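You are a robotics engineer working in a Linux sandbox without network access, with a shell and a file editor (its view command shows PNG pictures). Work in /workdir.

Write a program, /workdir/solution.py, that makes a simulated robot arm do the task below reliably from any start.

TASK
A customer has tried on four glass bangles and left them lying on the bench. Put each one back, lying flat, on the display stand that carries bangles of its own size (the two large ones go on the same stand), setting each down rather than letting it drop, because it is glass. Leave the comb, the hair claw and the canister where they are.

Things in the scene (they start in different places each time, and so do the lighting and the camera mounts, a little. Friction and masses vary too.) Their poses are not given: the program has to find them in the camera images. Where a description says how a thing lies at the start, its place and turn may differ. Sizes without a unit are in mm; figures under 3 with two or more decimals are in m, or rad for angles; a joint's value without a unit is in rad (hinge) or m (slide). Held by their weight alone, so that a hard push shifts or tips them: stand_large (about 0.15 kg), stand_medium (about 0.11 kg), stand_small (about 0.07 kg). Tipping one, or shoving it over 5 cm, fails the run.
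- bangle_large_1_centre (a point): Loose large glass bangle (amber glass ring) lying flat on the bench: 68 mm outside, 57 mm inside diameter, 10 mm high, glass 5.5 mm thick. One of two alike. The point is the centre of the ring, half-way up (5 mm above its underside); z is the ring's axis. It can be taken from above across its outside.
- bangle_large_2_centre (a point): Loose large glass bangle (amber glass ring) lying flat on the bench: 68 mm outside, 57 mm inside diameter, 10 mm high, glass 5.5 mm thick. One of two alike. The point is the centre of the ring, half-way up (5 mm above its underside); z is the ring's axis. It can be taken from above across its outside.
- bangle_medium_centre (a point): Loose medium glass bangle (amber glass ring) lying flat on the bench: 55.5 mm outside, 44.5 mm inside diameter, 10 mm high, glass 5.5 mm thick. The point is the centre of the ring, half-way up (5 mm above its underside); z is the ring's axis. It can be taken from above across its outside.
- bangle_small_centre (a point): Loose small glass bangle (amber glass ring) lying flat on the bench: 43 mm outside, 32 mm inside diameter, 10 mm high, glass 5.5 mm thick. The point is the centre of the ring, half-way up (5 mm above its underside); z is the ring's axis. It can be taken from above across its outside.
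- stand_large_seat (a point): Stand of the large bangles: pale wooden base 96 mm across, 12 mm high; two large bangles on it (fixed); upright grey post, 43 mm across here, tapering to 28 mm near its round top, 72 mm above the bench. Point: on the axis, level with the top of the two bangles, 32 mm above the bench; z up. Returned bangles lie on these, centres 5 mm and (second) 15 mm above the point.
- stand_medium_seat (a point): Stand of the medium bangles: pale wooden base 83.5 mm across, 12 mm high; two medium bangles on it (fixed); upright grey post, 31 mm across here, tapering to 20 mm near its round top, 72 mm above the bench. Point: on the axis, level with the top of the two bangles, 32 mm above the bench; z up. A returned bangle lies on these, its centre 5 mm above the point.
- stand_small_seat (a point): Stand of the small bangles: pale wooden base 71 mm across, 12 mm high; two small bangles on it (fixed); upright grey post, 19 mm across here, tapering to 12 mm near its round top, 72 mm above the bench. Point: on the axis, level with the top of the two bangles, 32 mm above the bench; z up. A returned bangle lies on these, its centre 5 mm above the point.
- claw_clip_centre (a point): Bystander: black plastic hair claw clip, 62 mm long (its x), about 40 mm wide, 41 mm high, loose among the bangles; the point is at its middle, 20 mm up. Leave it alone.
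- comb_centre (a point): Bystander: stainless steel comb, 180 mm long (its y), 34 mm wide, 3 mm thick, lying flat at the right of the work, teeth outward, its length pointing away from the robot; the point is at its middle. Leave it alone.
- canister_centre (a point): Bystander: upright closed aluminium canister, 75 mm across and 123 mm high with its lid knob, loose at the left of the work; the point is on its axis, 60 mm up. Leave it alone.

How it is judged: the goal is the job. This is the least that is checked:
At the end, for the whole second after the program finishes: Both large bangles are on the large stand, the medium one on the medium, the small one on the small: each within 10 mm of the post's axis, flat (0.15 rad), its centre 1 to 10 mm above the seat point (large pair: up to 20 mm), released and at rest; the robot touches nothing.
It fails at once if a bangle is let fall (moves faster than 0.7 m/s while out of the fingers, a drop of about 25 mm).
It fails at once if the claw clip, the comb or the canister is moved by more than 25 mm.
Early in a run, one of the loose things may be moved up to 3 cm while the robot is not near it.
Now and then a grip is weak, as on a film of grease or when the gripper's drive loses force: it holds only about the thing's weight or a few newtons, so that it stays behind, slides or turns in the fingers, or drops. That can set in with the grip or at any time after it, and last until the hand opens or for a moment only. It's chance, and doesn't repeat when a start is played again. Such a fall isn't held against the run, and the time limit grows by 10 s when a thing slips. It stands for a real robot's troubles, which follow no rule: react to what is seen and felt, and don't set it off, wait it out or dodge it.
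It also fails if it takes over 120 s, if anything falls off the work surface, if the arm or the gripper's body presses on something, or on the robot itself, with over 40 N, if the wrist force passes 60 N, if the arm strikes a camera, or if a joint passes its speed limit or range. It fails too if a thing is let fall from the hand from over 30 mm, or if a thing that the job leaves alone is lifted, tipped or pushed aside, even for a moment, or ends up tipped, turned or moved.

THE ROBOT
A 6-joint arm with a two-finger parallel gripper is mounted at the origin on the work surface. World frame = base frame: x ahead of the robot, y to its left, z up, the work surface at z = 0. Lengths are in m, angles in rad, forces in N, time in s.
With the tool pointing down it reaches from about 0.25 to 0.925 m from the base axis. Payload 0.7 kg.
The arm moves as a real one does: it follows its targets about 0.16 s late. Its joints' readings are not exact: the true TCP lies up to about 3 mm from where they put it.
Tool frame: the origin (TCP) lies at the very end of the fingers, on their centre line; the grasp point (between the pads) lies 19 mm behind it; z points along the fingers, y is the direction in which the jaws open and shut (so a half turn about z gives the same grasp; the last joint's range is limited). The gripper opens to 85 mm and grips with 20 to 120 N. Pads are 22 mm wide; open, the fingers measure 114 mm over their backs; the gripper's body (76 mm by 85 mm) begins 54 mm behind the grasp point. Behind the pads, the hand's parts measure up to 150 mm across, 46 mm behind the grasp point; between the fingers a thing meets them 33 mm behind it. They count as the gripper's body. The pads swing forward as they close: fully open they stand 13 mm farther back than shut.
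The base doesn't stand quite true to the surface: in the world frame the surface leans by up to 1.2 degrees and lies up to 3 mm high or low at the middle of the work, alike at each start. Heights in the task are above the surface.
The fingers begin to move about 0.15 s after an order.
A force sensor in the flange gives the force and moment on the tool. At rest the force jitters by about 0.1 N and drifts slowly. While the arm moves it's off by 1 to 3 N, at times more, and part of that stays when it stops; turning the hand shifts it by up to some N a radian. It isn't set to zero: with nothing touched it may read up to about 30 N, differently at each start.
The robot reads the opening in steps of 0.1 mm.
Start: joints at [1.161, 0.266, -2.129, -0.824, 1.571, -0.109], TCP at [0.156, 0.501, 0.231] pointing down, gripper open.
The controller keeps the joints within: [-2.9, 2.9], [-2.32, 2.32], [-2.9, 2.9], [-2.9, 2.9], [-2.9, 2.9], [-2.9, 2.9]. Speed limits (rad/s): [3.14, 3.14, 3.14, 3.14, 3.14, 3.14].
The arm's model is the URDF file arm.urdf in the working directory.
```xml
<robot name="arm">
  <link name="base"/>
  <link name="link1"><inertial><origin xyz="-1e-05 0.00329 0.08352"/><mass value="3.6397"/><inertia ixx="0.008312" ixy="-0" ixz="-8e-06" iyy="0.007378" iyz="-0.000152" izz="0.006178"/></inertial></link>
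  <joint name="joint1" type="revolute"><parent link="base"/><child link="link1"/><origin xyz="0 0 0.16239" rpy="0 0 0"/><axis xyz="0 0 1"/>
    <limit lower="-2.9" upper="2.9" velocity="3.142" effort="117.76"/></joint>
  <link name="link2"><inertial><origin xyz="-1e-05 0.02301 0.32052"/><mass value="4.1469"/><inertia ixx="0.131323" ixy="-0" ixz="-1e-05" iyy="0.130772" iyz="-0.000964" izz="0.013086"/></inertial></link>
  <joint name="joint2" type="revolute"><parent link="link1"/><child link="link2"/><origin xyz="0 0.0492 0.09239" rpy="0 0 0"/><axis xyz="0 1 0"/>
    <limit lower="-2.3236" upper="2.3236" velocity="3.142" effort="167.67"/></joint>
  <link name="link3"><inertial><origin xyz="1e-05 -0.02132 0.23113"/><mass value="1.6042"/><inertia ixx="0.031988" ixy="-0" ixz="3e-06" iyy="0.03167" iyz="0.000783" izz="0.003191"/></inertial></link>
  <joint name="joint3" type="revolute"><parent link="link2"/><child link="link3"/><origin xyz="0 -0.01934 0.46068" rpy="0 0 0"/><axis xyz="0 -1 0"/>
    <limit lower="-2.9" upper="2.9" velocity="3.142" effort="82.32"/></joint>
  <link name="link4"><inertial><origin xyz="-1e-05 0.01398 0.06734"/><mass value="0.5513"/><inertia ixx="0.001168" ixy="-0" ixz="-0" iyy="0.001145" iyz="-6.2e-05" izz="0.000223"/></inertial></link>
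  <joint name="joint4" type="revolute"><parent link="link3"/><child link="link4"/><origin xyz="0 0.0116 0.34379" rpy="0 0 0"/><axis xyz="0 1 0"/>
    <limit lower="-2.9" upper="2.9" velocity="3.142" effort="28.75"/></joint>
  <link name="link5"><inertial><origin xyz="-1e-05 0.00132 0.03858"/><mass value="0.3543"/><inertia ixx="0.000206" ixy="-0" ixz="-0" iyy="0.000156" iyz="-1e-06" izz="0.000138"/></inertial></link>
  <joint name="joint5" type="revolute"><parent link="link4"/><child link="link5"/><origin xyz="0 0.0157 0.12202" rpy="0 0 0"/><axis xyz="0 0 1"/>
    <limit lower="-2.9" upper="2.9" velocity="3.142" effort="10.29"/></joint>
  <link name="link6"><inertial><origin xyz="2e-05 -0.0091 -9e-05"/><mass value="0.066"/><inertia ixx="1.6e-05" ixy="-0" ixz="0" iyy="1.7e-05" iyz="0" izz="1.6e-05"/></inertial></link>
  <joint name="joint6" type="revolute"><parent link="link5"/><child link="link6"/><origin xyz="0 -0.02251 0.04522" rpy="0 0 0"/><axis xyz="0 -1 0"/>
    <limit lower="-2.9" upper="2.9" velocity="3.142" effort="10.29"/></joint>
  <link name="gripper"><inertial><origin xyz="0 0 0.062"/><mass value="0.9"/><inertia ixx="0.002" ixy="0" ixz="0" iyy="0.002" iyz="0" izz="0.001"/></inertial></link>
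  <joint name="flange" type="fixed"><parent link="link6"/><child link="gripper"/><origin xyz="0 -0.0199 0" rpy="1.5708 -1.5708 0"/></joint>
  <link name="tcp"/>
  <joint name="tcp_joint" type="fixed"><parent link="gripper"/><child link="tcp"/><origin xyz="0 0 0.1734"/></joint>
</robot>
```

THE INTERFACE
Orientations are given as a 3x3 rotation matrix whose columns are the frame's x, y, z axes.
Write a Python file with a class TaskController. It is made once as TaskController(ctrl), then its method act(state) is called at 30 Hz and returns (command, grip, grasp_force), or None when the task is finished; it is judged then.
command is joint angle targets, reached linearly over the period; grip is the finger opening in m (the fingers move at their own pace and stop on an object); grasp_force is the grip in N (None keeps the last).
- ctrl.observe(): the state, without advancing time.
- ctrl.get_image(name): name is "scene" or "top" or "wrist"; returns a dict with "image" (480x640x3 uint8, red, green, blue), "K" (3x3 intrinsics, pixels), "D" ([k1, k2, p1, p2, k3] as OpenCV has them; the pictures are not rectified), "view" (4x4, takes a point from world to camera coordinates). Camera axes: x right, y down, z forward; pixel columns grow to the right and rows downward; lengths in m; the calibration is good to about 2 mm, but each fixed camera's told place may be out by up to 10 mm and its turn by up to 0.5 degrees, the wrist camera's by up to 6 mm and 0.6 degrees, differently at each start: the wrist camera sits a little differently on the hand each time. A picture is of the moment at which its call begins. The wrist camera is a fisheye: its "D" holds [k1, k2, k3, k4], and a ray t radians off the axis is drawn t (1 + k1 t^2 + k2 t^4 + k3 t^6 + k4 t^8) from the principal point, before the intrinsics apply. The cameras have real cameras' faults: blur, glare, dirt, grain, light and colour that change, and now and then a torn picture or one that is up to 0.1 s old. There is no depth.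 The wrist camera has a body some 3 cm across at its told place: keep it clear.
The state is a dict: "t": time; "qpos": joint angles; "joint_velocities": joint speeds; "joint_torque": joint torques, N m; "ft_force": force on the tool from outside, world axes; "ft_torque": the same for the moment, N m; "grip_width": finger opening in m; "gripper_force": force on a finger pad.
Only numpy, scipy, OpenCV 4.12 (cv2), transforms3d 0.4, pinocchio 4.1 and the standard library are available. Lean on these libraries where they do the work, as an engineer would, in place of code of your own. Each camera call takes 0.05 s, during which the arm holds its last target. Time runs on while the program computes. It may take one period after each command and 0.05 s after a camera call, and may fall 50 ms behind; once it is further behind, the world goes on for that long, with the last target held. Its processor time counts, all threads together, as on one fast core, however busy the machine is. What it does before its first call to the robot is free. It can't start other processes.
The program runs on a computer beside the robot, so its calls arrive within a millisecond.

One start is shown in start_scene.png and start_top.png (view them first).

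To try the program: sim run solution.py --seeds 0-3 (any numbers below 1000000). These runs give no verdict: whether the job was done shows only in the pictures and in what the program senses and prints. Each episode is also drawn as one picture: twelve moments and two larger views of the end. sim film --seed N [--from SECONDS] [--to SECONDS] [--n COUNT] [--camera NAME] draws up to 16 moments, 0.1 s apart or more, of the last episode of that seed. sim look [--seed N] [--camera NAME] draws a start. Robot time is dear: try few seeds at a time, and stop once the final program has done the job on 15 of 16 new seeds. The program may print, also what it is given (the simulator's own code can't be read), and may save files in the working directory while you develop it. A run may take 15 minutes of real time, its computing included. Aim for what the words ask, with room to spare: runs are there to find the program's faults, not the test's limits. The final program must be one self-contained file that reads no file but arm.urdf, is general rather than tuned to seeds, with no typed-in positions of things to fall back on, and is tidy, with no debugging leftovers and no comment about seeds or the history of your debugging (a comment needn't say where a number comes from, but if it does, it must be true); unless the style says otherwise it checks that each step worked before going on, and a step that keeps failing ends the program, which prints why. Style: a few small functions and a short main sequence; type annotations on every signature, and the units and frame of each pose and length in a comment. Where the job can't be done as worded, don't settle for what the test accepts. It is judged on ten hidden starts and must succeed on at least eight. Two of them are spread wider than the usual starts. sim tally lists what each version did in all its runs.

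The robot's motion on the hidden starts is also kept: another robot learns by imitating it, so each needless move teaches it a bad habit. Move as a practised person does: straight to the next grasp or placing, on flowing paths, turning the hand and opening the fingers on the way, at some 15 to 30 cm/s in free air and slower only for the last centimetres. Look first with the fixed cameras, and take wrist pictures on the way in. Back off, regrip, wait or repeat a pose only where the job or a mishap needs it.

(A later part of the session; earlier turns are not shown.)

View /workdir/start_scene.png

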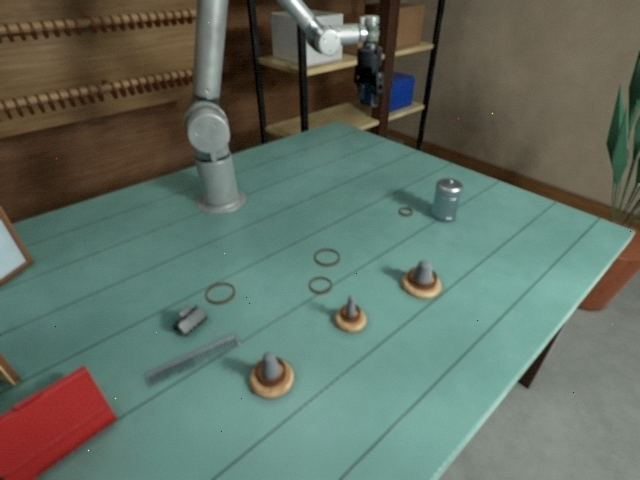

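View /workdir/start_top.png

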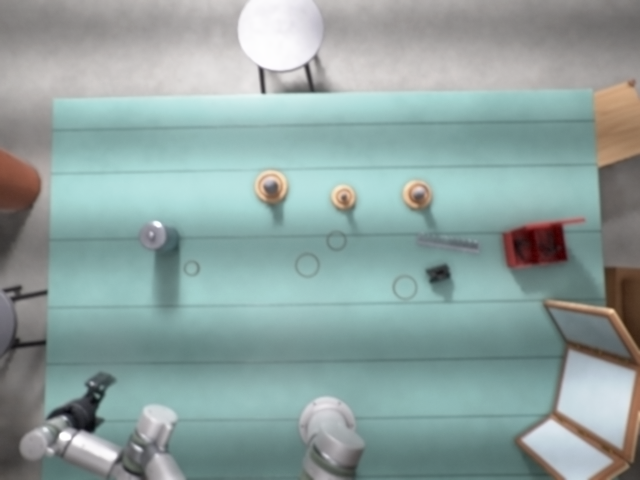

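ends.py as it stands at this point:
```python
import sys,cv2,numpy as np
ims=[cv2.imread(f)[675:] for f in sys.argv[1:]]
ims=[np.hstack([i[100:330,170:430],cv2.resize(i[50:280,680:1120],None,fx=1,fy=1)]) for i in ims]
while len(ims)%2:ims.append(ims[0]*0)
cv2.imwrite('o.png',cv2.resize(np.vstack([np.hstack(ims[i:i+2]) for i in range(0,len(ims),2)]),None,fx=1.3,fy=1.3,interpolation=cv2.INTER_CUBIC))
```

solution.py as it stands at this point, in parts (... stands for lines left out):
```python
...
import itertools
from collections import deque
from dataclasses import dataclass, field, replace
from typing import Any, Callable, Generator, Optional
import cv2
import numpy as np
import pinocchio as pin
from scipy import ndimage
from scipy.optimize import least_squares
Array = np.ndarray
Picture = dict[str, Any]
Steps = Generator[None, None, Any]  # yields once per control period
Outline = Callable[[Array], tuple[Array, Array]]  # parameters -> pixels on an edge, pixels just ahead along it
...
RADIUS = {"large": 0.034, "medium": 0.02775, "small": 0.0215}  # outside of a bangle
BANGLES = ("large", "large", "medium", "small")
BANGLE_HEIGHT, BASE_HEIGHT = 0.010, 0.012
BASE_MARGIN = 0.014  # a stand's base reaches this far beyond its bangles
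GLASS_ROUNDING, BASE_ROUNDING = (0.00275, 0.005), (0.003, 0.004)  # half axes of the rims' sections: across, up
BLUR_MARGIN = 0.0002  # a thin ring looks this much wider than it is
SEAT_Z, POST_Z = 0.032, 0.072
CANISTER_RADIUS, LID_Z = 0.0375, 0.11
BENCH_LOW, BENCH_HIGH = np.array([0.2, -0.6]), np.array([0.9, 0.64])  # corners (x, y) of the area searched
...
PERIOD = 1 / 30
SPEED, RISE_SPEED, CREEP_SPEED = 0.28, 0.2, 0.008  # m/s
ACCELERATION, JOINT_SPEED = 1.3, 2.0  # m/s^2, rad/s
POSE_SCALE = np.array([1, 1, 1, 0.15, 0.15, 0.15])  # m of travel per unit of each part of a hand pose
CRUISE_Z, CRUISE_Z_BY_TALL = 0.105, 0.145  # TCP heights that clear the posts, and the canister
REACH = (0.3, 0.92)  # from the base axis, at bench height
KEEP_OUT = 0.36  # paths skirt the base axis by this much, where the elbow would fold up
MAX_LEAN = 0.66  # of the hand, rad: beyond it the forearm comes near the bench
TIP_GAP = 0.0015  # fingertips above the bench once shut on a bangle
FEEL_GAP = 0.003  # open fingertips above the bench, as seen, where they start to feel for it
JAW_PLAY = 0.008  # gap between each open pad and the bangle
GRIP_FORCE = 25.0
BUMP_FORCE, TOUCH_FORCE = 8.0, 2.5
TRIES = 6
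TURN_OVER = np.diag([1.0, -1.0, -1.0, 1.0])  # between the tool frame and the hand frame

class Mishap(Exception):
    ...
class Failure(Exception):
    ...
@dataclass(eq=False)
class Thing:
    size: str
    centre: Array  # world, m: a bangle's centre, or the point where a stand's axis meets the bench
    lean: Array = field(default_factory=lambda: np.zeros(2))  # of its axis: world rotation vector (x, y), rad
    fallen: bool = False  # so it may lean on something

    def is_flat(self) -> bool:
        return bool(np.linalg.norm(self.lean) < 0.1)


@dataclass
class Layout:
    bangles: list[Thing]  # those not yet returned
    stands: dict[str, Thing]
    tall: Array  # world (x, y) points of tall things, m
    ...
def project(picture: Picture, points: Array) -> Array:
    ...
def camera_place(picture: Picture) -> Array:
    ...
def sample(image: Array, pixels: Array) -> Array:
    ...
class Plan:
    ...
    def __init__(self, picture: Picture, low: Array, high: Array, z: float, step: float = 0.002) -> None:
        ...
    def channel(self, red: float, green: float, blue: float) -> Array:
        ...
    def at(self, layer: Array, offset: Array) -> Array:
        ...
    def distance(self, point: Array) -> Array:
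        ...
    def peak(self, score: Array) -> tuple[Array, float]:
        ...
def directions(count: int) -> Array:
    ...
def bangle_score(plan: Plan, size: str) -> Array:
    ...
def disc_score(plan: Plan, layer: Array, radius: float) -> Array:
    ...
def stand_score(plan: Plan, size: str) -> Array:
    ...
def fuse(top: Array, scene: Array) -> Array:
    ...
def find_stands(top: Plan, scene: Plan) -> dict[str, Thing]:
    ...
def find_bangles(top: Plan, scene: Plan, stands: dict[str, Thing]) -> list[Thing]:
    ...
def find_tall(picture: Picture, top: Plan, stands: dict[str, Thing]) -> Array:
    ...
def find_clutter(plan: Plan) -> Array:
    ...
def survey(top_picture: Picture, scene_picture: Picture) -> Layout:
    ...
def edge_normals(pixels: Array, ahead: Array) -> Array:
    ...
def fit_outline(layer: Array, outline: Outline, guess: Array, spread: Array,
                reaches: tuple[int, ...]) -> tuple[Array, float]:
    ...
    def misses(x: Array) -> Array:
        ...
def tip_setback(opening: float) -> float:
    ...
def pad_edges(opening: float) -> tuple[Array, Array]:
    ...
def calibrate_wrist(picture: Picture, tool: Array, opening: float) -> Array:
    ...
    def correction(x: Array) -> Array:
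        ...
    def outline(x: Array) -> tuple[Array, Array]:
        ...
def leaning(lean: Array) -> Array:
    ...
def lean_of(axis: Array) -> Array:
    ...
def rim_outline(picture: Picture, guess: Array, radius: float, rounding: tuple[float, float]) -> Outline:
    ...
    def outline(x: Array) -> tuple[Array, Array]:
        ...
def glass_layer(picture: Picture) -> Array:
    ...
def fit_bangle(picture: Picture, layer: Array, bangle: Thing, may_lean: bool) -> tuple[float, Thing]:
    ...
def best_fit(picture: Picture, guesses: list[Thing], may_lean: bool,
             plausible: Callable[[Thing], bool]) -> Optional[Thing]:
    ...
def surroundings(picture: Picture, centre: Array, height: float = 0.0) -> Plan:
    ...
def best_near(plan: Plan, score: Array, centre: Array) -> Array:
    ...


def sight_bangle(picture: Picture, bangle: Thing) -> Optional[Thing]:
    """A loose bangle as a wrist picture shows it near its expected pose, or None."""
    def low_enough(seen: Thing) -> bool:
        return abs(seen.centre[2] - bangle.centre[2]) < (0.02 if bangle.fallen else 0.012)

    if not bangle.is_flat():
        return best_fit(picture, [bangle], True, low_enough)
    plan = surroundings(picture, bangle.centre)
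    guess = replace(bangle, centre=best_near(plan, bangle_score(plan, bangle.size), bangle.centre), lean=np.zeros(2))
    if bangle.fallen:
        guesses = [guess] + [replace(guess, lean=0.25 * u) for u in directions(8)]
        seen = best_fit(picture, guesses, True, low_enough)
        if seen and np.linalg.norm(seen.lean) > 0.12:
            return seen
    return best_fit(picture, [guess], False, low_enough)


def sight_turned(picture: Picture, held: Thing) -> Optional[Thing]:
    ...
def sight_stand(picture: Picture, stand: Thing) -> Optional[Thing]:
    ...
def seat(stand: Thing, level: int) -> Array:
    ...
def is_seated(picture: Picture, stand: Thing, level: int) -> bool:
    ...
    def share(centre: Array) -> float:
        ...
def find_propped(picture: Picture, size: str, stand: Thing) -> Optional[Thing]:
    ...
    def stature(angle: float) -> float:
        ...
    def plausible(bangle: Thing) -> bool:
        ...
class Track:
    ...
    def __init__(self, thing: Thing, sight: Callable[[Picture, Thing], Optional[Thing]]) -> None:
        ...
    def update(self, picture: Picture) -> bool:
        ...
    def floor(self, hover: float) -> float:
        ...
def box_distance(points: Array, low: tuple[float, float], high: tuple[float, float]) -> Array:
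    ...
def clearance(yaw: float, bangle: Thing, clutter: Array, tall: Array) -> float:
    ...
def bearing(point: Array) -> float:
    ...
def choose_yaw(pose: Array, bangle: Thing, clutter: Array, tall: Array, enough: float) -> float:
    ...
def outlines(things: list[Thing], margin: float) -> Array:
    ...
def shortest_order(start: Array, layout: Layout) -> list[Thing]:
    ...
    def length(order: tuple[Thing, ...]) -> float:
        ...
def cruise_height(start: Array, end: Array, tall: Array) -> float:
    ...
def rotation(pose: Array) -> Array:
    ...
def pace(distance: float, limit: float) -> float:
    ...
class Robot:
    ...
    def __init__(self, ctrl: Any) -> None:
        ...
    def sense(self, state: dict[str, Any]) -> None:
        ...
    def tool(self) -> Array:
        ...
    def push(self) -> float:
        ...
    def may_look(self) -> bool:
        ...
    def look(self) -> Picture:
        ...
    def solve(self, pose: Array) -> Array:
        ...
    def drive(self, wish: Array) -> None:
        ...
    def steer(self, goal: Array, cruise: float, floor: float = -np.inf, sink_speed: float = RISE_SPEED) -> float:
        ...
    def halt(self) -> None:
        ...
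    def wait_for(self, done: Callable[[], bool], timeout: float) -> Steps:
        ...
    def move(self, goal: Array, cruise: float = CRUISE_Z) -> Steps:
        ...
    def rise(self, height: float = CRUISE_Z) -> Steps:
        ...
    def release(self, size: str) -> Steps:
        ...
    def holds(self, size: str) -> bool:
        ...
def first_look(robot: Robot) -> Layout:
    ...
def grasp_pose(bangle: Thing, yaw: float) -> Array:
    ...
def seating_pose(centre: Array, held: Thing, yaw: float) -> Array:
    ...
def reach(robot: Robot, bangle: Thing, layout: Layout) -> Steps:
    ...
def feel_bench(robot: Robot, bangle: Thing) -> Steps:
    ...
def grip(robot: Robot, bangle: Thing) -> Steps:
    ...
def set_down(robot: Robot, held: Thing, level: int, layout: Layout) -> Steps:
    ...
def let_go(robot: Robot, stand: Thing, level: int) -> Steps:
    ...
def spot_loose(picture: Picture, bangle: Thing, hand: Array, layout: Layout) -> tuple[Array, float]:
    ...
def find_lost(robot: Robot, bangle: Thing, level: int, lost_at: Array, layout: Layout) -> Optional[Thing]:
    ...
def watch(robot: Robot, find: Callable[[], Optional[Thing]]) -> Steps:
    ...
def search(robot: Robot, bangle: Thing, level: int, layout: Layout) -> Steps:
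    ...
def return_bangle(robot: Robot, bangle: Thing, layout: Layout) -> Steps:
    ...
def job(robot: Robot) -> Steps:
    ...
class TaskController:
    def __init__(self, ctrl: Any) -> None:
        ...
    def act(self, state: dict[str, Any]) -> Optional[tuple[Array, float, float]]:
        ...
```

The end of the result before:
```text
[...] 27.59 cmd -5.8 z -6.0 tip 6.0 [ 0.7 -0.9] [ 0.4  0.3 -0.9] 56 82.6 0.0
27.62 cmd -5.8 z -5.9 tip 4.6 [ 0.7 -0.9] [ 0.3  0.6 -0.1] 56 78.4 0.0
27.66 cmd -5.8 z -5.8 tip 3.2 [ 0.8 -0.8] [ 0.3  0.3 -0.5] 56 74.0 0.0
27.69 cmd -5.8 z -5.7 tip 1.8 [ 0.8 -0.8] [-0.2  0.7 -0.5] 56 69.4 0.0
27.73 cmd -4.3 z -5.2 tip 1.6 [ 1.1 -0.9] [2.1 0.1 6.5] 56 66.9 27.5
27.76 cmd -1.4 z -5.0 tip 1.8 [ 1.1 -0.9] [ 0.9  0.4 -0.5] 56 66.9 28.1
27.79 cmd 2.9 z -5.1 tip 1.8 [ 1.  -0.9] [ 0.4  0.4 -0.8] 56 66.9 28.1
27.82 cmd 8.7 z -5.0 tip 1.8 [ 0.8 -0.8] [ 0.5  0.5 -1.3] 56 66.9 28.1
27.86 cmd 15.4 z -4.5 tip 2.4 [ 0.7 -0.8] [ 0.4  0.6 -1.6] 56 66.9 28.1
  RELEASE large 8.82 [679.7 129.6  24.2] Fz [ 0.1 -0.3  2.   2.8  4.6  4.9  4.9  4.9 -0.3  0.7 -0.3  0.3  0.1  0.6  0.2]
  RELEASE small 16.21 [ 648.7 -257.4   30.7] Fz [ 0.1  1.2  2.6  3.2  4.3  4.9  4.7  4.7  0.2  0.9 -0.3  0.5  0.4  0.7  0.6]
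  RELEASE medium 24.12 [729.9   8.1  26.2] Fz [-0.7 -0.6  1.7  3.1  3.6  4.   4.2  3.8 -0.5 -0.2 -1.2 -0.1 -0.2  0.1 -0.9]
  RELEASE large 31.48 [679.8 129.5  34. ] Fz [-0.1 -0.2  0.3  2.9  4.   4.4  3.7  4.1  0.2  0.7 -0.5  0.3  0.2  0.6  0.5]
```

```bash
cd /workdir && python3 - <<'E'
s=open('solution.py').read()
def rep(a,b):
    global s
    assert s.count(a)==1,a
    s=s.replace(a,b)
rep("""    def is_flat(self) -> bool:
        return bool(np.linalg.norm(self.lean) < 0.1)
""",'''    def is_flat(self) -> bool:
        """Flat enough for the fingertips to reach the bench beside it."""
        return bool(np.linalg.norm(self.lean) < 0.2)
''')
rep("""    if not bangle.is_flat():
""","""    if np.linalg.norm(bangle.lean) > 0.1:
""")
rep("FEEL_GAP = 0.003 ","FEEL_GAP = 0.0035 ")
open('solution.py','w').write(s)
E
awk 'length>120' solution.py; diff v12.py solution.py; sim run solution.py --seeds 200-207 | tee fin3.txt; python3 ends.py $(grep -o '/workdir/pics/.*png' fin3.txt)
```

View /workdir/o.png

```text
4c4
< the force sensor tells when a bangle is seated.
---
> the force sensor tells when the fingertips reach the bench and when a bangle is seated.
49a50
> FEEL_GAP = 0.0035  # open fingertips above the bench, as seen, where they start to feel for it
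71a73,76
>     def is_flat(self) -> bool:
>         """Flat enough for the fingertips to reach the bench beside it."""
>         return bool(np.linalg.norm(self.lean) < 0.2)
> 
668c673,674
<     """The hand pose at which the shut fingertips end just above the bangle's underside.
---
>     """The hand pose at which the open fingertips are about to touch the bench beside a flat bangle,
>     or the shut ones end just above the underside of a leaning one.
670c676,677
<     depth = BANGLE_HEIGHT / 2 - TIP_GAP + tip_setback(2 * RADIUS[bangle.size])
---
>     gap, play = (FEEL_GAP, JAW_PLAY) if bangle.is_flat() else (TIP_GAP, 0)
>     depth = BANGLE_HEIGHT / 2 - gap + tip_setback(2 * (RADIUS[bangle.size] + play))
706a714,728
> def feel_bench(robot: Robot, bangle: Thing) -> Steps:
>     """Creep down until the open fingertips touch the bench beside a flat bangle. Returns their height (world, m).
>     The camera's is too rough to shut the fingers by: their tips swing down, and an arm at rest does not give way."""
>     while True:
>         tips = robot.tool()[2, 3] + tip_setback(robot.state["grip_width"])
>         above = tips - (bangle.centre[2] - BANGLE_HEIGHT / 2)
>         if above < -0.007 or (above < 0.006 and robot.push() > TOUCH_FORCE):
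>             return tips
>         if robot.push() > BUMP_FORCE:
>             robot.halt()
>             raise Mishap("the fingers met something above the bench")
>         robot.drive(np.array([0, 0, -CREEP_SPEED, 0, 0, 0]))
>         yield
> 
> 
708,710c730,739
<     """Shut the fingers on a bangle. Returns it in the hand frame."""
<     robot.opening = 2 * RADIUS[bangle.size] - 0.012
<     yield from robot.wait_for(lambda: robot.holds(bangle.size) and robot.state["gripper_force"] > GRIP_FORCE / 2, 0.8)
---
>     """Shut the fingers on a bangle, as soon as their tips will clear the bench. Returns it in the hand frame."""
>     goal, width = robot.pose.copy(), 2 * RADIUS[bangle.size]
>     if bangle.is_flat():
>         goal[2] = (yield from feel_bench(robot, bangle)) + TIP_GAP - tip_setback(width)
>     end = robot.state["t"] + 1.5
>     while robot.state["t"] < end and not (robot.holds(bangle.size) and robot.state["gripper_force"] > GRIP_FORCE / 2):
>         robot.steer(goal, CRUISE_Z)
>         if robot.tool()[2, 3] > goal[2] - 0.002:
>             robot.opening = width - 0.012
>         yield
seed 200: ran (31.98 s, 0.43 s of it while the program computed)
  peaks (forces smoothed over 0.04 s; joint_speed as a share of its limit): {'wrist_N': 17.05, 'joint_speed': 0.3}
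  printed:
    30.7 s: all bangles are back
seed 201: ran (32.41 s, 0.42 s of it while the program computed)
  peaks (forces smoothed over 0.04 s; joint_speed as a share of its limit): {'wrist_N': 20.35, 'joint_speed': 0.29}
  printed:
    31.1 s: all bangles are back
seed 202: ran (33.39 s, 0.59 s of it while the program computed)
  peaks (forces smoothed over 0.04 s; joint_speed as a share of its limit): {'wrist_N': 17.39, 'joint_speed': 0.26}
  printed:
    32.1 s: all bangles are back
seed 203: ran (33.46 s, 0.56 s of it while the program computed)
  peaks (forces smoothed over 0.04 s; joint_speed as a share of its limit): {'wrist_N': 17.59, 'joint_speed': 0.32}
  printed:
    32.2 s: all bangles are back
seed 204: ran (33.53 s, 0.32 s of it while the program computed)
  peaks (forces smoothed over 0.04 s; joint_speed as a share of its limit): {'wrist_N': 21.5, 'joint_speed': 0.26}
  printed:
    32.2 s: all bangles are back
seed 205: ran (30.8 s, 0.23 s of it while the program computed)
  peaks (forces smoothed over 0.04 s; joint_speed as a share of its limit): {'wrist_N': 19.98, 'joint_speed': 0.28}
  printed:
    29.5 s: all bangles are back
seed 206: ran (32.54 s, 0.54 s of it while the program computed)
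  peaks (forces smoothed over 0.04 s; joint_speed as a share of its limit): {'wrist_N': 21.58, 'joint_speed': 0.27}
  printed:
    31.2 s: all bangles are back
seed 207: ran (32.86 s, 0.59 s of it while the program computed)
  peaks (forces smoothed over 0.04 s; joint_speed as a share of its limit): {'wrist_N': 16.51, 'joint_speed': 0.42}
  printed:
    31.6 s: all bangles are back
seed 200 drawn, picture: /workdir/pics/film_74_200.png
seed 201 drawn, picture: /workdir/pics/film_74_201.png
seed 202 drawn, picture: /workdir/pics/film_74_202.png
seed 203 drawn, picture: /workdir/pics/film_74_203.png
seed 204 drawn, picture: /workdir/pics/film_74_204.png
seed 205 drawn, picture: /workdir/pics/film_74_205.png
seed 206 drawn, picture: /workdir/pics/film_74_206.png
seed 207 drawn, picture: /workdir/pics/film_74_207.png
8 run
```

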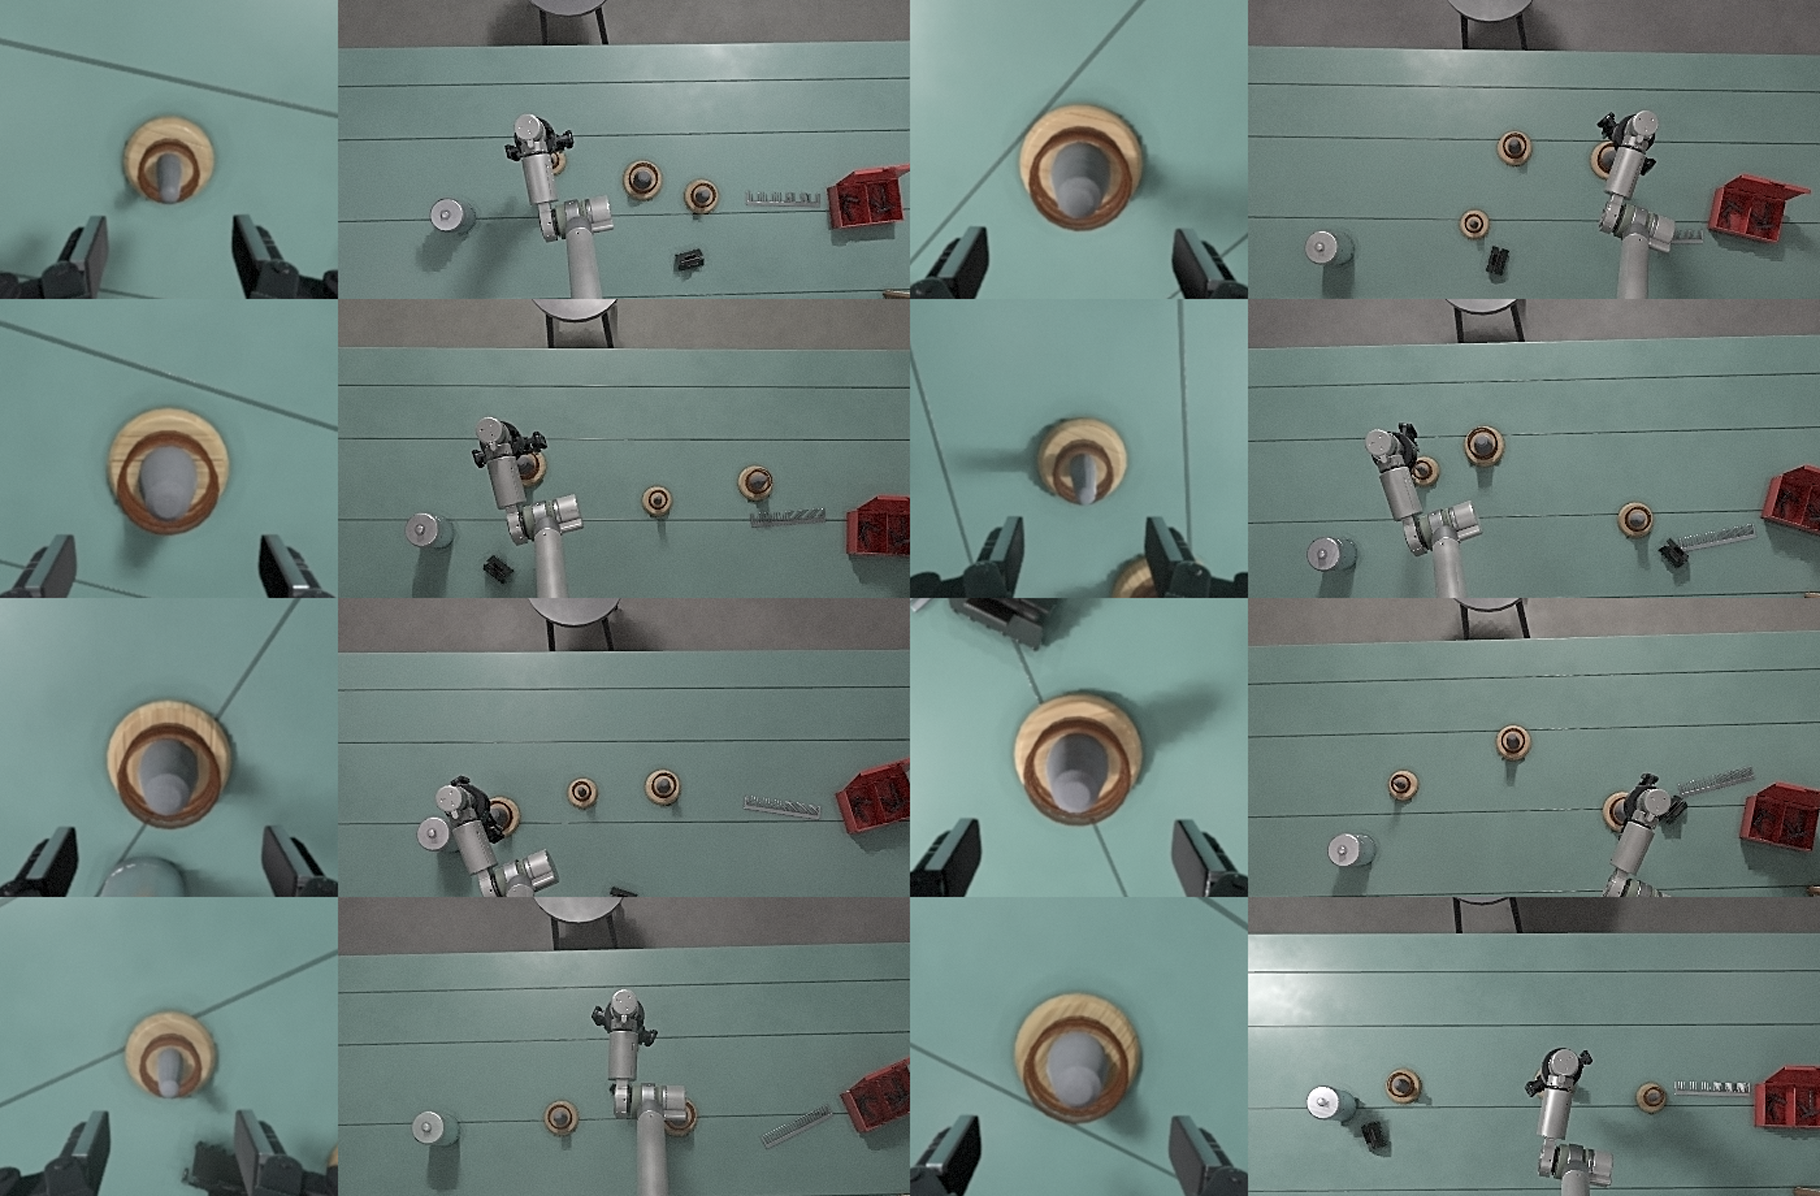

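```bash
cd /workdir && sim run solution.py --seeds 208-215 | tee fin4.txt; python3 ends.py $(grep -o '/workdir/pics/.*png' fin4.txt); sim tally | tail -7
```

View /workdir/o.png

```text
seed 208: ran (33.82 s, 0.64 s of it while the program computed)
  peaks (forces smoothed over 0.04 s; joint_speed as a share of its limit): {'wrist_N': 20.76, 'joint_speed': 0.3}
  printed:
    32.5 s: all bangles are back
seed 209: ran (32.93 s, 1.02 s of it while the program computed)
  peaks (forces smoothed over 0.04 s; joint_speed as a share of its limit): {'wrist_N': 17.81, 'joint_speed': 0.25}
  printed:
    31.6 s: all bangles are back
seed 210: ran (34.56 s, 0.72 s of it while the program computed)
  peaks (forces smoothed over 0.04 s; joint_speed as a share of its limit): {'wrist_N': 15.4, 'joint_speed': 0.24}
  printed:
    33.3 s: all bangles are back
seed 211: ran (32.74 s, 0.69 s of it while the program computed)
  peaks (forces smoothed over 0.04 s; joint_speed as a share of its limit): {'wrist_N': 21.99, 'joint_speed': 0.29}
  printed:
    31.4 s: all bangles are back
seed 212: ran (36.73 s, 0.78 s of it while the program computed)
  peaks (forces smoothed over 0.04 s; joint_speed as a share of its limit): {'wrist_N': 16.96, 'joint_speed': 0.27}
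  printed:
    35.4 s: all bangles are back
seed 213: ran (33.11 s, 0.41 s of it while the program computed)
  peaks (forces smoothed over 0.04 s; joint_speed as a share of its limit): {'wrist_N': 19.86, 'joint_speed': 0.3}
  printed:
    31.8 s: all bangles are back
seed 214: ran (34.78 s, 0.53 s of it while the program computed)
  peaks (forces smoothed over 0.04 s; joint_speed as a share of its limit): {'wrist_N': 22.46, 'joint_speed': 0.31}
  printed:
    33.5 s: all bangles are back
seed 215: ran (32.17 s, 0.53 s of it while the program computed)
  peaks (forces smoothed over 0.04 s; joint_speed as a share of its limit): {'wrist_N': 17.43, 'joint_speed': 0.26}
  printed:
    30.9 s: all bangles are back
seed 208 drawn, picture: /workdir/pics/film_82_208.png
seed 209 drawn, picture: /workdir/pics/film_82_209.png
seed 210 drawn, picture: /workdir/pics/film_82_210.png
seed 211 drawn, picture: /workdir/pics/film_82_211.png
seed 212 drawn, picture: /workdir/pics/film_82_212.png
seed 213 drawn, picture: /workdir/pics/film_82_213.png
seed 214 drawn, picture: /workdir/pics/film_82_214.png
seed 215 drawn, picture: /workdir/pics/film_82_215.png
8 run
version 11, stage.py: 2 runs, on seeds 6-7; peak wrist force 8 N, highest fall 5 mm, largest shift of a thing to be left alone 0 mm
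version 12, solution.py: 16 runs, on seeds 100-115; peak wrist force 61 N, highest fall 8 mm, largest shift of a thing to be left alone 0 mm
version 13, dev.py: 1 runs, on seeds 109; peak wrist force 33 N, highest fall 0 mm, largest shift of a thing to be left alone 0 mm
version 14, touch.py: 2 runs, on seeds 102,109; peak wrist force 50 N, highest fall 0 mm, largest shift of a thing to be left alone 0 mm
version 15, dev.py: 1 runs, on seeds 109; peak wrist force 59 N, highest fall 0 mm, largest shift of a thing to be left alone 0 mm
version 16, dev.py: 1 runs, on seeds 109; peak wrist force 26 N, highest fall 0 mm, largest shift of a thing to be left alone 0 mm
version 17, solution.py as it stands: 16 runs, on seeds 200-215; peak wrist force 22 N, highest fall 0 mm, largest shift of a thing to be left alone 0 mm
```

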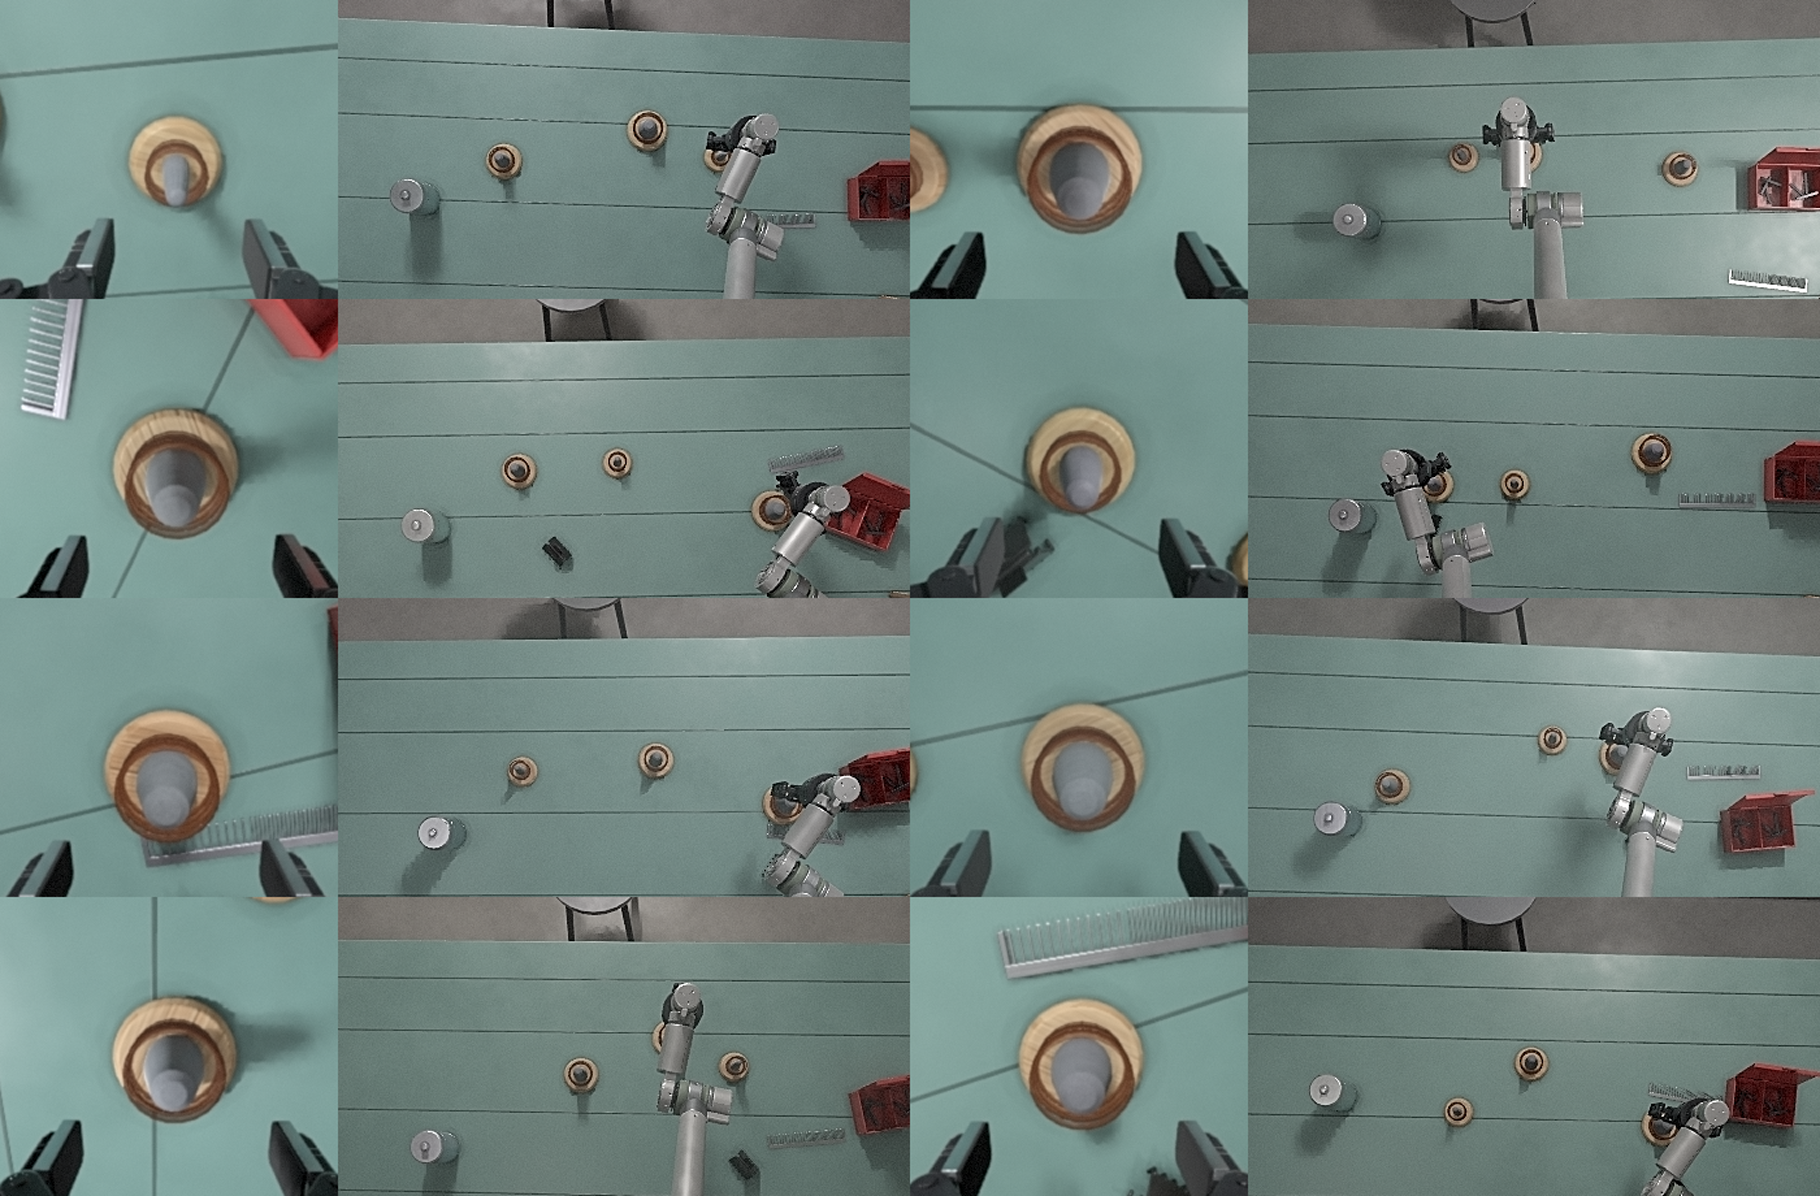

